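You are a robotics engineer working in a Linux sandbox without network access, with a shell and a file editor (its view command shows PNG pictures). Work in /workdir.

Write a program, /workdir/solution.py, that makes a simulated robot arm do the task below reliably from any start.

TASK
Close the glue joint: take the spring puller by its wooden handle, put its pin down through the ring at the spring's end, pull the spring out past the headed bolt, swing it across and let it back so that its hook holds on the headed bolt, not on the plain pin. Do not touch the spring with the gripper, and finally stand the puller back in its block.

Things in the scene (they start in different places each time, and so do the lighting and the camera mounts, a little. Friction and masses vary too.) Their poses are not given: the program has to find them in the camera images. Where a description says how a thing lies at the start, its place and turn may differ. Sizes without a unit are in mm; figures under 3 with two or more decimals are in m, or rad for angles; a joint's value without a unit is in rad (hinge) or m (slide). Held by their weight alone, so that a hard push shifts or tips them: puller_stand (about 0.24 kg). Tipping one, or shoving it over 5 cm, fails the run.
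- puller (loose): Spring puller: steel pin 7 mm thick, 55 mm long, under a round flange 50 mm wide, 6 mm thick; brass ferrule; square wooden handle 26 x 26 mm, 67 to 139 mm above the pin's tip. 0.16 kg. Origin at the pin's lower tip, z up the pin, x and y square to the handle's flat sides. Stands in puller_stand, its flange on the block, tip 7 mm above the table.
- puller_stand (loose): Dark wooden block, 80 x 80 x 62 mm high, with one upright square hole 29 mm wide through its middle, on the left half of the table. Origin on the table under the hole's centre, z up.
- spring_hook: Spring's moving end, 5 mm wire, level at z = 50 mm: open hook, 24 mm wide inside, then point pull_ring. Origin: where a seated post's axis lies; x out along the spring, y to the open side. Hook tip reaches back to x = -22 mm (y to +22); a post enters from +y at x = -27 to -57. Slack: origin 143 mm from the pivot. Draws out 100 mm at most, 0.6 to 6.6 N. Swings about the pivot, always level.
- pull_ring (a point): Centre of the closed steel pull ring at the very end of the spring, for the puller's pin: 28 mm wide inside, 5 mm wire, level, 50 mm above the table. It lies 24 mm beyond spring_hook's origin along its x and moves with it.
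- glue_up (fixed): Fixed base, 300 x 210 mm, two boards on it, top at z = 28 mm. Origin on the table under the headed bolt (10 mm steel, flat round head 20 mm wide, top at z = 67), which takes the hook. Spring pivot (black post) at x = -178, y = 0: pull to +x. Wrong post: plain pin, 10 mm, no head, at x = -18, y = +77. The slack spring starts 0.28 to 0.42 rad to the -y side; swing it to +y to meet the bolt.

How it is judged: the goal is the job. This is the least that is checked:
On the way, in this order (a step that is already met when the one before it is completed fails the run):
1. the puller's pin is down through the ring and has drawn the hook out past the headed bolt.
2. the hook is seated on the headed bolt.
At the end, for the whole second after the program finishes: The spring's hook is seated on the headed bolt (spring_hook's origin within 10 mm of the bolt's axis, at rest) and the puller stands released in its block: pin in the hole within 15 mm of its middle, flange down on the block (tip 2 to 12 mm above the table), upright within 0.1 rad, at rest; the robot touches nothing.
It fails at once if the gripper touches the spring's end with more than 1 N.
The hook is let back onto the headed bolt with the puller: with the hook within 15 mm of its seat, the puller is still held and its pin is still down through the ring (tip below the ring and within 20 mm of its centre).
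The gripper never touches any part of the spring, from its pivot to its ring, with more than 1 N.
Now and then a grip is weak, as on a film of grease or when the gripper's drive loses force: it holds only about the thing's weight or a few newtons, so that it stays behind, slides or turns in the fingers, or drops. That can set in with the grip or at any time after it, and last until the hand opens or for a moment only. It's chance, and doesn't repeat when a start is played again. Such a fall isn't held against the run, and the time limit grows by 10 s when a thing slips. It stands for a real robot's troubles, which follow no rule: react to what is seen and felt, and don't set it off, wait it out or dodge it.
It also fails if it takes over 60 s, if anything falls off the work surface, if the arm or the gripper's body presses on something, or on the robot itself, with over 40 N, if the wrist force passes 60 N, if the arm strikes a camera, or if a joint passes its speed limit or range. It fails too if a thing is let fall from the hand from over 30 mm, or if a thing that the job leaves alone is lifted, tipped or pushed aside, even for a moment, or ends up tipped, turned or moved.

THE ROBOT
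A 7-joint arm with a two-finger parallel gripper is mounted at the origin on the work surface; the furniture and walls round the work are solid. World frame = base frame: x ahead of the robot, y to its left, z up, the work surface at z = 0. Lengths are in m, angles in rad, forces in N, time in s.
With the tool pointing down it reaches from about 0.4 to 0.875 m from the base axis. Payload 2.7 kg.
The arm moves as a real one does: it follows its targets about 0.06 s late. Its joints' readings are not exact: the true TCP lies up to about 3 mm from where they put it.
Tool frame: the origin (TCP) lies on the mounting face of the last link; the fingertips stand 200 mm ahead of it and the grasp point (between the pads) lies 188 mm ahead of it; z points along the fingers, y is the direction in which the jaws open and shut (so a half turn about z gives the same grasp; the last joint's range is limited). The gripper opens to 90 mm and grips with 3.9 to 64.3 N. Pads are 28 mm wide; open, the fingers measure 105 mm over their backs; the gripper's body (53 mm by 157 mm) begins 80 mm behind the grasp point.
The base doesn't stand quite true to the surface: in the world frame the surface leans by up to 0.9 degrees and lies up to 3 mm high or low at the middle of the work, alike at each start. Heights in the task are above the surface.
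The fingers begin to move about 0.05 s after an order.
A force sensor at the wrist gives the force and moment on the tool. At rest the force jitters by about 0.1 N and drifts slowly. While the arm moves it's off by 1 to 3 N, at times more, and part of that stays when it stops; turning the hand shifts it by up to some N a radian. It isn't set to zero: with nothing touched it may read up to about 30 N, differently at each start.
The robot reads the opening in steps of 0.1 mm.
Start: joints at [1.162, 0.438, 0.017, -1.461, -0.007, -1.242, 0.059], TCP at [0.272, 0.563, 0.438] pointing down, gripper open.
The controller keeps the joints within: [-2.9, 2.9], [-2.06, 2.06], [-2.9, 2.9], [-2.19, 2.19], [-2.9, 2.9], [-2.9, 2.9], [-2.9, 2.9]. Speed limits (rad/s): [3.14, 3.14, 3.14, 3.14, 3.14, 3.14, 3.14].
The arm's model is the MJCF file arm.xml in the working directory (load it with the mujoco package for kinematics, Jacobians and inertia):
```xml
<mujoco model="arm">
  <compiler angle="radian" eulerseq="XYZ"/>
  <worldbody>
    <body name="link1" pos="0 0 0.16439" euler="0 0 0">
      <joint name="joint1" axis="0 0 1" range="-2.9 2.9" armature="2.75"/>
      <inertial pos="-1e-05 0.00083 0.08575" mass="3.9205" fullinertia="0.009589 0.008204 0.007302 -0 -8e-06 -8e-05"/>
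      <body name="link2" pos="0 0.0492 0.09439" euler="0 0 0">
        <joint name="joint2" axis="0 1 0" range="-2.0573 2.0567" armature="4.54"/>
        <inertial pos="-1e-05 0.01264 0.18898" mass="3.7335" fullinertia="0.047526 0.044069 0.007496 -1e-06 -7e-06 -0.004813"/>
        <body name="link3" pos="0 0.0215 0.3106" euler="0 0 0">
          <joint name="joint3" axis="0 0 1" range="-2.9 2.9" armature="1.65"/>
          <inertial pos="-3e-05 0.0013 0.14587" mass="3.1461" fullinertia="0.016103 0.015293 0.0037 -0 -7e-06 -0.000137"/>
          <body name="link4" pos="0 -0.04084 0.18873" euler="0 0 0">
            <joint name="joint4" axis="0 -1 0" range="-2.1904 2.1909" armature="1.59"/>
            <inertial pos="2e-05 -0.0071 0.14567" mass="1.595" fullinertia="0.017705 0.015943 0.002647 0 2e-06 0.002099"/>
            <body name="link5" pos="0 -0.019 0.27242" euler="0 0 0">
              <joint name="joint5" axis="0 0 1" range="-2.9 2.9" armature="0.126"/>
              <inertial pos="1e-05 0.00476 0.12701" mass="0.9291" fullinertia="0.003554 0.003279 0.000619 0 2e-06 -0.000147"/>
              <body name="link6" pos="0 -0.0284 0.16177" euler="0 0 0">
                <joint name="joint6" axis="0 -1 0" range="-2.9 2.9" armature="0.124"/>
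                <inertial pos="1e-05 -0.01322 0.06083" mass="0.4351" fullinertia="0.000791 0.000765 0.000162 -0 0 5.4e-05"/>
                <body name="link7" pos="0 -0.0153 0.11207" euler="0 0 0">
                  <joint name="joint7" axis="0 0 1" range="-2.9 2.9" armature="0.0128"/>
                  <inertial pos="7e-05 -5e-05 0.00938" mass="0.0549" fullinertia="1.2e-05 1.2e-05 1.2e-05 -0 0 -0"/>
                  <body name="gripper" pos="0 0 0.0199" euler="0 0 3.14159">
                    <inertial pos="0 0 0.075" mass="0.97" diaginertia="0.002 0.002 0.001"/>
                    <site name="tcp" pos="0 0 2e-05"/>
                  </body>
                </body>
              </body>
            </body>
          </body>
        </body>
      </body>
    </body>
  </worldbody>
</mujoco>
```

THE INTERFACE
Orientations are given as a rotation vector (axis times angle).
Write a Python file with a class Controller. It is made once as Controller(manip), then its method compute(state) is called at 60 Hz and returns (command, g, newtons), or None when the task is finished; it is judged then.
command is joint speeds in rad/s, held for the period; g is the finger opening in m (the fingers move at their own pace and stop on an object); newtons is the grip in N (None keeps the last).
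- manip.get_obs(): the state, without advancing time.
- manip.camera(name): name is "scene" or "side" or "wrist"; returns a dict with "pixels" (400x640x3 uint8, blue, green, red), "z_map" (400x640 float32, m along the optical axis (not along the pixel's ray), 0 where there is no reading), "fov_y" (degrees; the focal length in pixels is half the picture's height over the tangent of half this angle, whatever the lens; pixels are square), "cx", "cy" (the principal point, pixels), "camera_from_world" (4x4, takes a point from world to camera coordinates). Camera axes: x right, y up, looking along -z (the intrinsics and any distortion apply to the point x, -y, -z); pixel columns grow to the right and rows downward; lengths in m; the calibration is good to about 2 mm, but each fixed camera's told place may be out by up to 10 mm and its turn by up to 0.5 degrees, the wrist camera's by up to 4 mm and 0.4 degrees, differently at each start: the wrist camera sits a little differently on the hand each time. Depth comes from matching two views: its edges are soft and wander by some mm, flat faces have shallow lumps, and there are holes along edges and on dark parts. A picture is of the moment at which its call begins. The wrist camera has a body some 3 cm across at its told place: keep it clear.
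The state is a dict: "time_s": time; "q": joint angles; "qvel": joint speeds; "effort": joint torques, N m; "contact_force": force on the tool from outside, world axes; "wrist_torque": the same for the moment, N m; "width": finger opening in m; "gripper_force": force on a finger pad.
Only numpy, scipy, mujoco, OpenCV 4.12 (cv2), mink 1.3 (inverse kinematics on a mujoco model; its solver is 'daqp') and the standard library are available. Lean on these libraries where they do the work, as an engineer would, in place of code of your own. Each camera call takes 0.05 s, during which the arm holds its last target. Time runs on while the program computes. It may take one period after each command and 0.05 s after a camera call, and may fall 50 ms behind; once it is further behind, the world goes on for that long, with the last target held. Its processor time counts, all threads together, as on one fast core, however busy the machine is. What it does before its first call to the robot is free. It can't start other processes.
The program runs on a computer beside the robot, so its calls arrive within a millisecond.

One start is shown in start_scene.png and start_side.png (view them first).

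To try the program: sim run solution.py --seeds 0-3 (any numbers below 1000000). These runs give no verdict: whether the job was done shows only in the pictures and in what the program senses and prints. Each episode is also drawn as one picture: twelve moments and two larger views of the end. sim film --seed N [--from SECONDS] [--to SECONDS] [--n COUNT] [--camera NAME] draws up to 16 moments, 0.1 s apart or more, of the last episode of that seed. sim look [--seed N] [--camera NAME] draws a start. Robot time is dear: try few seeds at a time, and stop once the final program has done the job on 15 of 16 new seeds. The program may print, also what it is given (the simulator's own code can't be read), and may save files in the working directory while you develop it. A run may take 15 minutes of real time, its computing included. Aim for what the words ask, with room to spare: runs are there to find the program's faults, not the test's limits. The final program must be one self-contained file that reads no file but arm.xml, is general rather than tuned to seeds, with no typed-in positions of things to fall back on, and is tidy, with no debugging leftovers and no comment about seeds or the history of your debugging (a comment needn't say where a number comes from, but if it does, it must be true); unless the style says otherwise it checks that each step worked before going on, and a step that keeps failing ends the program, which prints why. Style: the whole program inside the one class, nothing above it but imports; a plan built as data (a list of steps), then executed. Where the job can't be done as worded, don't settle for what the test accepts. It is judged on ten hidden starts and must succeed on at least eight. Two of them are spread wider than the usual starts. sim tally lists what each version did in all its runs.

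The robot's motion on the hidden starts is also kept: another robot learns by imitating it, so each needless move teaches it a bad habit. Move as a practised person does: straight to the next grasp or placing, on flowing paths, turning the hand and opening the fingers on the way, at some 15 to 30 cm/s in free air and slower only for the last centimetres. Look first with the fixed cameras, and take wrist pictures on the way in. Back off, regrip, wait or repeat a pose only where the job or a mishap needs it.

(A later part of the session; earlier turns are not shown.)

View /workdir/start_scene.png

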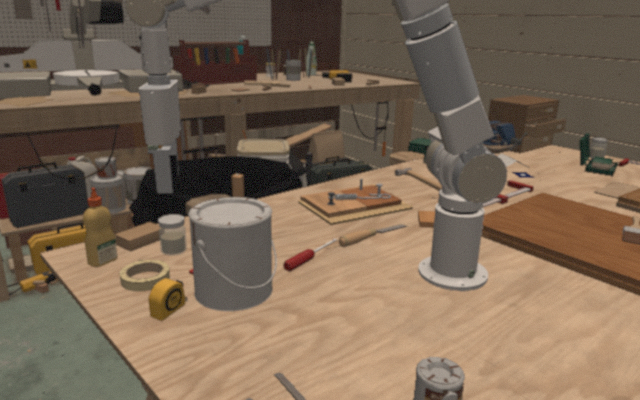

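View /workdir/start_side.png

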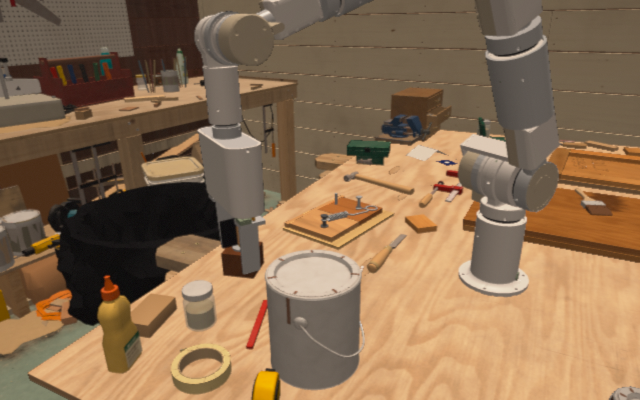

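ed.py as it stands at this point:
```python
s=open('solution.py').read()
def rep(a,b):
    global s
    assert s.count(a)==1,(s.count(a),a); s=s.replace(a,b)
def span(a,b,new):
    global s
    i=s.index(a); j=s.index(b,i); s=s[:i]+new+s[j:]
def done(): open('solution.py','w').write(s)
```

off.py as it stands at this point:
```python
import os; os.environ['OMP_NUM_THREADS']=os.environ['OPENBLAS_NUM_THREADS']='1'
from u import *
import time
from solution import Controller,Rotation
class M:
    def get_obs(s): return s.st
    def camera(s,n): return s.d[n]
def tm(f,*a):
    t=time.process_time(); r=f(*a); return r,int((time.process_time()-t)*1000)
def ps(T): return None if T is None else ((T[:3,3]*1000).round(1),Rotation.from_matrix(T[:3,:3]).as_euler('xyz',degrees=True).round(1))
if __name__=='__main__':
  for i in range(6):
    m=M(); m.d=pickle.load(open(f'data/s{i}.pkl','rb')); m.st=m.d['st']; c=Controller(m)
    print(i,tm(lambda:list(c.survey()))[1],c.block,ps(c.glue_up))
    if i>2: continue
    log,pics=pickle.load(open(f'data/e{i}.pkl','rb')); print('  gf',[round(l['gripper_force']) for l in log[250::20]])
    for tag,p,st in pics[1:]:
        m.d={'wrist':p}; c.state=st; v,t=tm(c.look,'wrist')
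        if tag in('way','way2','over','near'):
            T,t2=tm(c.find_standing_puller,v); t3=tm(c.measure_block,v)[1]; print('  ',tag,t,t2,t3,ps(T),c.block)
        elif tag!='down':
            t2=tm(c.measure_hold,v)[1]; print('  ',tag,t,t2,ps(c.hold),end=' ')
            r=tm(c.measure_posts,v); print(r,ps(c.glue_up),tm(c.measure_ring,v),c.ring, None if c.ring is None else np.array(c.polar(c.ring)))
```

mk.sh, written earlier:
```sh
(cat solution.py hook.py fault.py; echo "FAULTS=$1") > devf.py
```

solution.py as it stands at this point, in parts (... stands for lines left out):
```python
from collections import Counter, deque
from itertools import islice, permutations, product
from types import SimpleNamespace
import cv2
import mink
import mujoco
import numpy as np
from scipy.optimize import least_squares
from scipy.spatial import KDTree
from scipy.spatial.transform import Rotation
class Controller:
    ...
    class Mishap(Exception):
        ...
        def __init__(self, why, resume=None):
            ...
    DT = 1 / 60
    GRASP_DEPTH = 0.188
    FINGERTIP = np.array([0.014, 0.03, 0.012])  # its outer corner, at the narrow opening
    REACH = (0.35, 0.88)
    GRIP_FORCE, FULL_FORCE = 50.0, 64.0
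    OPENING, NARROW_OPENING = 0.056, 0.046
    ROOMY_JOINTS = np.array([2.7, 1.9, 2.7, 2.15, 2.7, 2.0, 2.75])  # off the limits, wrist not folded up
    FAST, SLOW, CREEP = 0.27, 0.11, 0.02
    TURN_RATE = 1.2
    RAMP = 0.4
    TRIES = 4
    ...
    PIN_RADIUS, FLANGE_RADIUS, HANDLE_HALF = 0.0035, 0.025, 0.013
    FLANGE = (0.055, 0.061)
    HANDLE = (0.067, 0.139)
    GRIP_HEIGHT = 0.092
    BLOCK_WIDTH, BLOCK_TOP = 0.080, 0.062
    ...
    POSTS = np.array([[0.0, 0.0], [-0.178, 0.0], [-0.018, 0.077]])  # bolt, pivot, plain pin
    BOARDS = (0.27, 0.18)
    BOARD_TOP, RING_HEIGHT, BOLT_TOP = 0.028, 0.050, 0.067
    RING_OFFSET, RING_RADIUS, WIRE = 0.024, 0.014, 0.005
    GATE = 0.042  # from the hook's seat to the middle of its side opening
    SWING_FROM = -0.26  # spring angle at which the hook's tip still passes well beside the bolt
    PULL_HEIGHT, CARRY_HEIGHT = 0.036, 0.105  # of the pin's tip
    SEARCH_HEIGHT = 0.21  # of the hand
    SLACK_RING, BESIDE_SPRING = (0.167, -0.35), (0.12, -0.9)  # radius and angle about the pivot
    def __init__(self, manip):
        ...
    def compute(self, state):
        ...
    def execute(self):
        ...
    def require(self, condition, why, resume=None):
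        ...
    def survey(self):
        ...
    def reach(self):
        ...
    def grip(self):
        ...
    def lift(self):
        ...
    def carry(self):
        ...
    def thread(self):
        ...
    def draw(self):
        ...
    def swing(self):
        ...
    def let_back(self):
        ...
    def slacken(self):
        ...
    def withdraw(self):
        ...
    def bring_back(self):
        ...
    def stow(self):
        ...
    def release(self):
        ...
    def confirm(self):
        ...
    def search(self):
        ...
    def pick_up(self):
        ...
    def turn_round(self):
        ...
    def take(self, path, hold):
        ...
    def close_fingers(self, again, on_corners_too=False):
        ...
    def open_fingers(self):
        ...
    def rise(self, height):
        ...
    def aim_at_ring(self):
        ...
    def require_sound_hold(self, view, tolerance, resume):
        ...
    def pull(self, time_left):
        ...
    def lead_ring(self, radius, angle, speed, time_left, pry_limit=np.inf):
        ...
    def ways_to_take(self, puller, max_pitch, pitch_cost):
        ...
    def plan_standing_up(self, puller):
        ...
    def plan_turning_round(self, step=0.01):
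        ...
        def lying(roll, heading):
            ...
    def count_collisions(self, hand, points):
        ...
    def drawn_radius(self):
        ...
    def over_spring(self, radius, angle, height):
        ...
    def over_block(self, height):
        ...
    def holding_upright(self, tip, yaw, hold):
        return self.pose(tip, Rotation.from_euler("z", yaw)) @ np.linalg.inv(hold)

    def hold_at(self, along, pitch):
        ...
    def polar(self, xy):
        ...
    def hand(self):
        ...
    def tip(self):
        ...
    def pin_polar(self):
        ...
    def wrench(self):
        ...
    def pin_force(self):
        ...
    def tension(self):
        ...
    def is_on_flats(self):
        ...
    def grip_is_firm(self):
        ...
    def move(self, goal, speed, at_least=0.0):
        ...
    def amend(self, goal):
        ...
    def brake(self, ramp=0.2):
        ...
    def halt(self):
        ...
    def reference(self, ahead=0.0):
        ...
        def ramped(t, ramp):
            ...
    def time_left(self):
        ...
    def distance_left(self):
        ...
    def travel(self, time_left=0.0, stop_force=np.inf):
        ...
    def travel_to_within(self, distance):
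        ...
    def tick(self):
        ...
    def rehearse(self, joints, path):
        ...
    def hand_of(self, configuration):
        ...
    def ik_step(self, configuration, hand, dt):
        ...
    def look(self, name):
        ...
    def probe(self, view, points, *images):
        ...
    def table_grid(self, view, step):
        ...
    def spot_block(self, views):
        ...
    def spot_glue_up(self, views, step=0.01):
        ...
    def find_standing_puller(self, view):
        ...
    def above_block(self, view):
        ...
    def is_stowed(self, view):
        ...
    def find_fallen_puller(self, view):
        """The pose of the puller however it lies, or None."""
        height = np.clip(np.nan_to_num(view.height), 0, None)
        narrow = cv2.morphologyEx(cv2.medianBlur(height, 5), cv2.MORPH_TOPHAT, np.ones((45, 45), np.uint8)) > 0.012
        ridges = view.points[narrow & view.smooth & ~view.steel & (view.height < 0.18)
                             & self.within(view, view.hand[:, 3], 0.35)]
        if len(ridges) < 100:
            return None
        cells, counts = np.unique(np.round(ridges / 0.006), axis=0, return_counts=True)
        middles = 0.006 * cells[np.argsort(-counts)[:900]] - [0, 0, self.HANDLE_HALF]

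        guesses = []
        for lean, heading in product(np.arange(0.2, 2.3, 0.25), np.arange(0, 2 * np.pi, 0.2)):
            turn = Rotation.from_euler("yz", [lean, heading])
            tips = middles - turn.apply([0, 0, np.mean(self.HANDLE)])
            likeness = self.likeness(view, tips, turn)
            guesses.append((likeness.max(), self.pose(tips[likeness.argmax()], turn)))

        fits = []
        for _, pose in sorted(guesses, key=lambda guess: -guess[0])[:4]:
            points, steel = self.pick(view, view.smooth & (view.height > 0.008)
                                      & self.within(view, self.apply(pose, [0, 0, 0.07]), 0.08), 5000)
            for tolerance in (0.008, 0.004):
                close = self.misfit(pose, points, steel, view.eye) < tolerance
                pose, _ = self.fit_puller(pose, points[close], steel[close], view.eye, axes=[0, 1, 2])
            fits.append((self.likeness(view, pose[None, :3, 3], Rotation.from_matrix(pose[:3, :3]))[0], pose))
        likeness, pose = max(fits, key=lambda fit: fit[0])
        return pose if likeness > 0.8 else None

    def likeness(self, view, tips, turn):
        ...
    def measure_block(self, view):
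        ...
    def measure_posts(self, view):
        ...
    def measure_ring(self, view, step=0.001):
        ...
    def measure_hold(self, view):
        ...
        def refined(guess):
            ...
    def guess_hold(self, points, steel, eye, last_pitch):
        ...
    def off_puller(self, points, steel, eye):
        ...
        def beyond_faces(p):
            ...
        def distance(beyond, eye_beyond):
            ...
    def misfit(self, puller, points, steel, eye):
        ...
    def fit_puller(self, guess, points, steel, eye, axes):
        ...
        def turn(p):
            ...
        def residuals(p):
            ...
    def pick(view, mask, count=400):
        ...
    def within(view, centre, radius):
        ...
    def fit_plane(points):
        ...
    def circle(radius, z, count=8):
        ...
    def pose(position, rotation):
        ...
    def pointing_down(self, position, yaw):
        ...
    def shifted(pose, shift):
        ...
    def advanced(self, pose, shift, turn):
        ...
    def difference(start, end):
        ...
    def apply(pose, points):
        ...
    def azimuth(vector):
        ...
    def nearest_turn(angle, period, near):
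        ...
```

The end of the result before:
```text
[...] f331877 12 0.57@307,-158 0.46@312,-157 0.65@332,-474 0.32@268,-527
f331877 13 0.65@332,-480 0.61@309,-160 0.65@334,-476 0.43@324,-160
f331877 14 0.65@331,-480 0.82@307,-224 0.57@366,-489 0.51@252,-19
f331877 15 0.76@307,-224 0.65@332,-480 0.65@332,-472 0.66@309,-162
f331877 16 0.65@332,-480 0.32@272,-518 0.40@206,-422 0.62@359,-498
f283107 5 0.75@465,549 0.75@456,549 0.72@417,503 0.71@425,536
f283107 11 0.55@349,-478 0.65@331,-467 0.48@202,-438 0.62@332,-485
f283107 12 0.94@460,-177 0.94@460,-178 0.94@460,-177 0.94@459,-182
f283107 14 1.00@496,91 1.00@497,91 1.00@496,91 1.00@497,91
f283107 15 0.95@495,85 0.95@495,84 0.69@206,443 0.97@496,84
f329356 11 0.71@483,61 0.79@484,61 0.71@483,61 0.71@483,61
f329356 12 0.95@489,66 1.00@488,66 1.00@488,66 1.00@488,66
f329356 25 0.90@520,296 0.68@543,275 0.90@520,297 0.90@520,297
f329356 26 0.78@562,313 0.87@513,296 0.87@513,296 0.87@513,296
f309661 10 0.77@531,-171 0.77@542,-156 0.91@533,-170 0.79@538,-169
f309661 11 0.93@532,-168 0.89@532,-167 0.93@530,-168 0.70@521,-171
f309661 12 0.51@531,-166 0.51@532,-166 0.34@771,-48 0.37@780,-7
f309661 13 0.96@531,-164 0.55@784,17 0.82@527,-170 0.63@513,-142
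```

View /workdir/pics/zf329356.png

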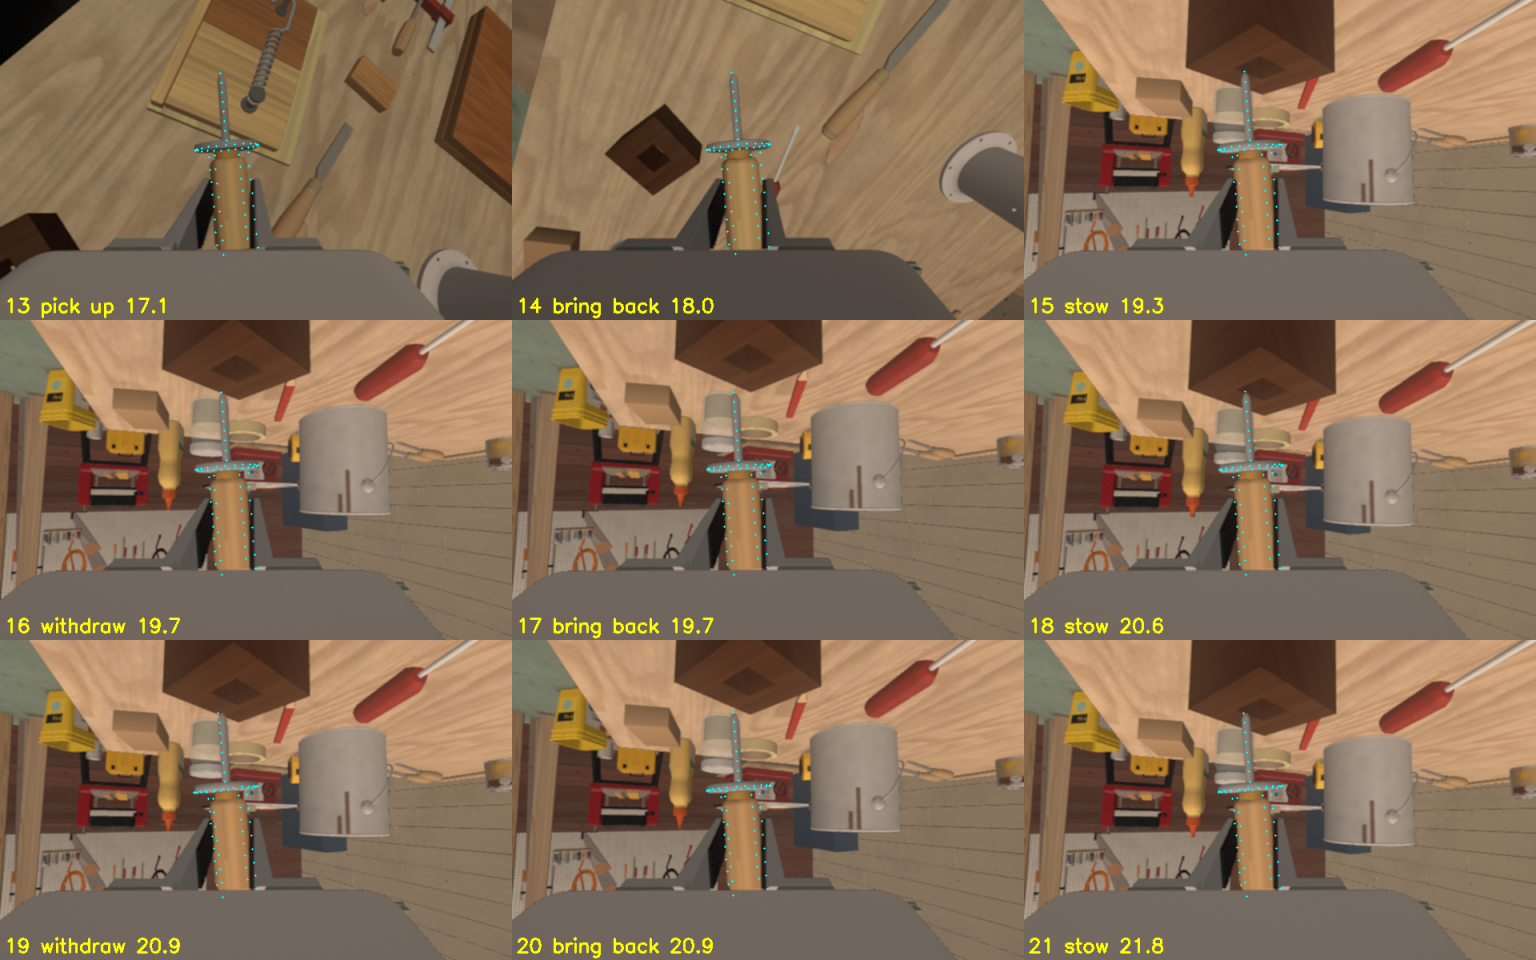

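```bash
cd /workdir; python - <<'E'
from ed import *
rep('''        return self.pose(tip, Rotation.from_euler("z", yaw)) @ np.linalg.inv(hold)''','''        """Hand pose that holds the puller upright on `tip`, however it has spun about its own axis."""
        spin = self.azimuth(-hold[1]) - np.pi / 2
        return self.pose(tip, Rotation.from_euler("z", yaw - spin)) @ np.linalg.inv(hold)''')
rep('''        if len(ridges) < 100:''','''        ridges = ridges[KDTree(self.clutter[:, :2]).query(ridges[:, :2], k=[30])[0][:, 0] > 0.03]
        if len(ridges) < 100:''')
rep("likeness > 0.8","likeness > 0.76")
rep("key=lambda guess: -guess[0])[:4]","key=lambda guess: -guess[0])[:6]")
done()
E
sh mk.sh "[('thread',.75,'drop',.8),('bring back',1.1,'drop',.4),('let back',.3,'weak',99),('carry',1.3,'drop',.5),('withdraw',.3,'drop',.5),('carry',.9,'drop',.04),('let back',.1,'drop',1.5)]"; sim run devf.py --seeds 6-11 | grep -v drawn
```

```text
seed 6: ran (22.13 s, 0.68 s of it while the program computed)
  peaks (forces smoothed over 0.04 s; joint_speed as a share of its limit): {'wrist_N': 7.03, 'joint_speed': 0.7}
  printed:
    FAULT let back 0.1 drop 7.96
    9.7 s, 'bring back': the puller has left the fingers; going on from 'search'
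    Done: the hook is on the headed bolt and the puller stands in its block.
    334284 gfmin 0 survey 0.0|reach 2.7|grip 3.0|lift 3.6|carry 5.2 ring[-18. -48.] hold[-9.  0. 93.]|thread 6.1|draw 7.0 T=4.5|swing 7.8 T=5.8|let back 9.0 T=0.1|withdraw 9.5|search 11.2|pick up 15.8|bring back 17.9 ring[25. -4.] hold[49.  0. 80.]|stow 19.9|release 20.8|confirm 20.8
seed 7: ran (21.26 s, 0.06 s of it while the program computed)
  peaks (forces smoothed over 0.04 s; joint_speed as a share of its limit): {'wrist_N': 7.45, 'joint_speed': 0.17}
  printed:
    FAULT carry 0.9 drop 4.21
    4.3 s, 'carry': the grip has gone weak; going on from 'withdraw'
    5.0 s, 'bring back': the puller has slid down; going on from 'withdraw'
    7.7 s, 'confirm': the hook has yet to be let onto the headed bolt; going on from 'reach'
    Done: the hook is on the headed bolt and the puller stands in its block.
    294880 gfmin 0 survey 0.0|reach 2.4|grip 2.8|lift 3.3|withdraw 4.3|withdraw 5.4|bring back 5.8|stow 7.0|release 7.7|reach 8.7|grip 9.1|lift 9.6|carry 11.3 ring[-22. -63.] hold[-4. -3. 93.]|thread 12.2|draw 13.1 T=4.6|swing 14.1 T=5.5|let back 15.2 T=0.0|withdraw 15.7|bring back 17.6 ring[25. -2.] hold[-3. -2. 93.]|stow 19.0|release 19.9|confirm 20.0
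seed 8: ran (32.57 s, 1.54 s of it while the program computed)
  peaks (forces smoothed over 0.04 s; joint_speed as a share of its limit): {'wrist_N': 5.6, 'joint_speed': 0.41}
  printed:
    FAULT let back 0.1 drop 7.59
    9.3 s, 'withdraw': the puller has left the fingers; going on from 'search'
    10.8 s, 'pick up': the puller cannot be stood up from the way it lies; going on from 'turn round'
    Done: the hook is on the headed bolt and the puller stands in its block.
    302994 gfmin 0 survey 0.0|reach 2.4|grip 2.8|lift 3.3|carry 4.8 ring[-16. -50.] hold[-1. -1. 96.]|thread 5.7|draw 6.6 T=4.5|swing 7.5 T=5.6|let back 8.6 T=0.1|search 10.8|turn round 18.1|search 21.1|pick up 25.8|bring back 28.0 ring[21. -1.] hold[-66.   0.  68.]|stow 30.2|release 31.2|confirm 31.3
seed 9: ran (27.19 s, 0.11 s of it while the program computed)
  peaks (forces smoothed over 0.04 s; joint_speed as a share of its limit): {'wrist_N': 6.78, 'joint_speed': 0.38}
  printed:
    3.0 s, 'lift': the grip has gone weak; going on from 'stow'
    5.1 s, 'confirm': the hook has yet to be let onto the headed bolt; going on from 'reach'
    FAULT carry 0.9 drop 7.77
    8.4 s, 'carry': the puller slid in the fingers; going on from 'withdraw'
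    12.6 s, 'confirm': the hook has yet to be let onto the headed bolt; going on from 'reach'
    Done: the hook is on the headed bolt and the puller stands in its block.
    291303 gfmin 0 survey 0.0|reach 2.5|grip 2.9|stow 4.2|release 5.1|reach 6.0|grip 6.3|lift 6.9|withdraw 8.8|bring back 10.4|stow 11.9|release 12.6|reach 13.5|grip 13.9|lift 14.4|carry 16.7 ring[-19. -55.] hold[-1.  3. 94.]|thread 17.6|draw 18.5 T=4.4|swing 19.4 T=5.6|let back 20.5 T=0.2|withdraw 21.0|bring back 23.3 ring[24.  1.] hold[-1.  2. 94.]|stow 24.9|release 25.8|confirm 25.8
seed 10: ran (44.28 s, 1.86 s of it while the program computed)
  peaks (forces smoothed over 0.04 s; joint_speed as a share of its limit): {'wrist_N': 48.27, 'joint_speed': 0.64}
  printed:
    FAULT carry 1.3 drop 4.52
    5.2 s, 'carry': the puller has left the fingers; going on from 'search'
    7.1 s, 'pick up': the puller cannot be stood up from the way it lies; going on from 'turn round'
    28.6 s, 'confirm': the hook has yet to be let onto the headed bolt; going on from 'reach'
    Done: the hook is on the headed bolt and the puller stands in its block.
    303061 gfmin 0 survey 0.0|reach 2.3|grip 2.7|lift 3.2|search 7.1|turn round 15.2|search 18.3|pick up 23.3|bring back 25.6 ring[-22. -73.] hold[59. -3. 68.]|stow 27.6|release 28.6|reach 30.6|grip 31.0|lift 31.6|carry 34.2 ring[-27. -72.] hold[-1. -2. 96.]|thread 35.1|draw 36.0 T=4.3|swing 37.1 T=5.1|let back 38.2 T=-0.1|withdraw 38.7|bring back 40.4 ring[27. -6.] hold[-1. -3. 96.]|stow 42.0|release 42.9|confirm 42.9
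seed 11: ran (25.77 s, 0.12 s of it while the program computed)
  peaks (forces smoothed over 0.04 s; joint_speed as a share of its limit): {'wrist_N': 11.11, 'joint_speed': 0.29}
  printed:
    FAULT let back 0.3 weak 7.75
    8.6 s, 'let back': the spring came off the pin; going on from 'withdraw'
    13.2 s, 'confirm': the hook has yet to be let onto the headed bolt; going on from 'reach'
    Done: the hook is on the headed bolt and the puller stands in its block.
    308198 gfmin 2 survey 0.0|reach 2.2|grip 2.6|lift 3.1|carry 4.7 ring[-20. -67.] hold[-2.  3. 96.]|thread 5.6|draw 6.5 T=4.4|swing 7.4 T=5.3|withdraw 9.1|bring back 10.9 ring[23.  0.] hold[ -2.   1. 108.]|stow 12.4|release 13.2|reach 14.1|grip 14.5|lift 15.0|carry 16.7 ring[28.  0.] hold[-1.  1. 94.]|thread 17.6|draw 18.2 T=4.5|swing 18.5 T=5.3|let back 19.6 T=0.1|withdraw 20.1|bring back 21.9 ring[22.  0.] hold[-1.  0. 94.]|stow 23.5|release 24.3|confirm 24.4
6 run
```

```bash
cd /workdir; python - <<'E'
from off import *
log,pics=pickle.load(open('data/r303061.pkl','rb'))
F=np.array([l['contact_force'] for l in log]); k=np.linalg.norm(F-F[0],axis=1).argmax(); t=log[k]['time_s']; print(t,log[k]['tag'])
os.system(f'python show.py 303061 7 41 {t-.6} {t+.6} 4')
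for f in (334284,303061):
  log,pics=pickle.load(open(f'data/r{f}.pkl','rb'))
  for n,tag,p,st,S in pics[3:]: print(tag,round(st['time_s'],1),ps(S['hold']),st['width'],(S['block']*1000).round(),ps(S['glue_up'])[0])
E
```

View /workdir/pics/z303061.png

```text
15.4583 search
reach 1.3 None 0.055985999999999994 [530. 240.  59.] [ 424.1 -120.1   -1.6]
lift 3.6 (array([-0.,  0., 92.]), array([180.,   0.,   0.])) 0.025799999999999997 [540. 226.  59.] [ 424.1 -120.1   -1.6]
carry 4.4 (array([-8.7,  0. , 93. ]), array([180. ,  -1.4,   0. ])) 0.025799999999999997 [540. 226.  59.] [ 424.1 -120.1   -1.6]
carry 4.9 (array([-8.9,  0. , 93. ]), array([180. ,  -1.4,   0. ])) 0.025799999999999997 [540. 226.  59.] [ 450.3 -141.5   -3.2]
draw 7.0 (array([-8.9,  0. , 92.9]), array([180. ,  -1.4,   0. ])) 0.025799999999999997 [540. 226.  59.] [ 449.2 -142.1   -3.4]
swing 7.8 (array([-8.9,  0. , 92.9]), array([180. ,  -1.4,   0. ])) 0.025799999999999997 [540. 226.  59.] [ 449.2 -142.1   -3.4]
withdraw 9.5 (array([-8.9,  0. , 92.9]), array([180. ,  -1.4,   0. ])) 0.030056999999999997 [540. 226.  59.] [ 449.2 -142.1   -3.4]
search 10.2 None 0.045666 [540. 226.  59.] [ 449.2 -142.1   -3.4]
search 11.2 None 0.046053 [540. 226.  59.] [ 449.2 -142.1   -3.4]
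pick up 15.8 (array([54.8,  0. , 80.1]), array([180. ,  34.4,   0. ])) 0.03225 [540. 226.  59.] [ 449.5 -142.2   -3.3]
bring back 16.4 (array([49.7, -0.1, 79.6]), array([166. ,  31.2, -26.5])) 0.03225 [540. 226.  59.] [ 449.5 -142.2   -3.3]
bring back 17.6 (array([49.7,  0.2, 79.6]), array([166.1,  31.3, -25.8])) 0.03225 [540. 226.  59.] [ 449.5 -142.2   -3.3]
release 20.8 None 0.046181999999999994 [540. 226.  59.] [ 449.5 -142.2   -3.3]
reach 1.0 None 0.055985999999999994 [430. 270.  58.] [490.2 -83.2  -5.7]
lift 3.2 (array([-0.,  0., 92.]), array([180.,   0.,   0.])) 0.025799999999999997 [430. 273.  57.] [490.2 -83.2  -5.7]
carry 3.9 (array([-1.6,  0. , 93.7]), array([180.,   0.,   0.])) 0.025799999999999997 [430. 273.  57.] [490.2 -83.2  -5.7]
carry 4.3 (array([-2.2, -1.5, 93.7]), array([180. ,  -0.3,   0. ])) 0.025799999999999997 [430. 273.  57.] [490.2 -83.2  -5.7]
search 5.7 None 0.045666 [430. 273.  57.] [490.2 -83.2  -5.7]
search 7.1 None 0.046053 [430. 273.  57.] [490.2 -83.2  -5.7]
turn round 11.8 (array([97. ,  0. , -2.8]), array([ -0. ,  88.3, 180. ])) 0.030573 [427. 275.  59.] [490.2 -83.2  -5.7]
search 16.4 None 0.050567999999999995 [427. 275.  59.] [490.2 -83.2  -5.7]
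search 18.3 None 0.050567999999999995 [427. 275.  59.] [490.2 -83.2  -5.7]
pick up 23.3 (array([69.6,  0. , 67.6]), array([180. ,  45.8,   0. ])) 0.025799999999999997 [427. 275.  59.] [514.9 -94.4  -5.5]
bring back 23.9 (array([59.4, -4.1, 68. ]), array([180. ,  46.2,   0. ])) 0.025799999999999997 [427. 275.  59.] [514.9 -94.4  -5.5]
bring back 25.3 (array([59.2, -3.8, 68.4]), array([180. ,  46.1,   0. ])) 0.025799999999999997 [427. 275.  59.] [514.9 -94.4  -5.5]
release 28.6 None 0.046053 [427. 275.  59.] [514.9 -94.4  -5.5]
reach 29.1 None 0.055985999999999994 [430. 271.  61.] [514.9 -94.4  -5.5]
lift 31.6 (array([-0.,  0., 92.]), array([180.,   0.,   0.])) 0.025799999999999997 [429. 270.  60.] [514.9 -94.4  -5.5]
carry 32.3 (array([-1.2, -1.9, 95.9]), array([180. ,  -0.4,   0. ])) 0.025799999999999997 [429. 270.  60.] [514.9 -94.4  -5.5]
carry 32.8 (array([-1.1, -2.6, 95.9]), array([180. ,  -0.4,   0. ])) 0.025799999999999997 [429. 270.  60.] [514.9 -94.4  -5.5]
carry 33.6 (array([-0.6, -2.3, 96. ]), array([180. ,  -0.1,   0. ])) 0.025799999999999997 [429. 270.  60.] [514.9 -94.4  -5.5]
draw 36.0 (array([-1.2, -2.2, 95.9]), array([180. ,  -0.4,   0. ])) 0.025799999999999997 [429. 270.  60.] [520.2 -92.3  -5.9]
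swing 37.1 (array([-1.2, -2.2, 95.9]), array([180. ,  -0.4,   0. ])) 0.025799999999999997 [429. 270.  60.] [520.2 -92.3  -5.9]
withdraw 38.7 (array([-1.2, -2.2, 95.9]), array([180. ,  -0.4,   0. ])) 0.025799999999999997 [429. 270.  60.] [520.2 -92.3  -5.9]
bring back 39.3 (array([-0.6, -1.9, 96. ]), array([180. ,  -0.1,   0. ])) 0.025799999999999997 [429. 270.  60.] [520.2 -92.3  -5.9]
bring back 40.1 (array([-0.9, -3.1, 95.9]), array([180. ,  -0.3,   0. ])) 0.025799999999999997 [429. 270.  60.] [520.2 -92.3  -5.9]
release 42.9 None 0.046053 [428. 274.  57.] [520.2 -92.3  -5.9]
Traceback (most recent call last):
  File "/workdir/show.py", line 13, in <module>
    T,t=tm(c.find_fallen_puller,v); print(k,t,ps(T),None if T is None else c.likeness(v,T[None,:3,3],Rotation.from_matrix(T[:3,:3])))
        ~~^^^^^^^^^^^^^^^^^^^^^^^^
  File "/workdir/off.py", line 9, in tm
    t=time.process_time(); r=f(*a); return r,int((time.process_time()-t)*1000)
                             ~^^^^
  File "/workdir/solution.py", line 807, in find_fallen_puller
    ridges = ridges[KDTree(self.clutter[:, :2]).query(ridges[:, :2], k=[30])[0][:, 0] > 0.03]
                           ~~~~~~~~~~~~^^^^^^^
TypeError: 'NoneType' object is not subscriptable
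```

```text
The path /workdir/pics/z303061.png does not exist. Please provide a valid path.
```

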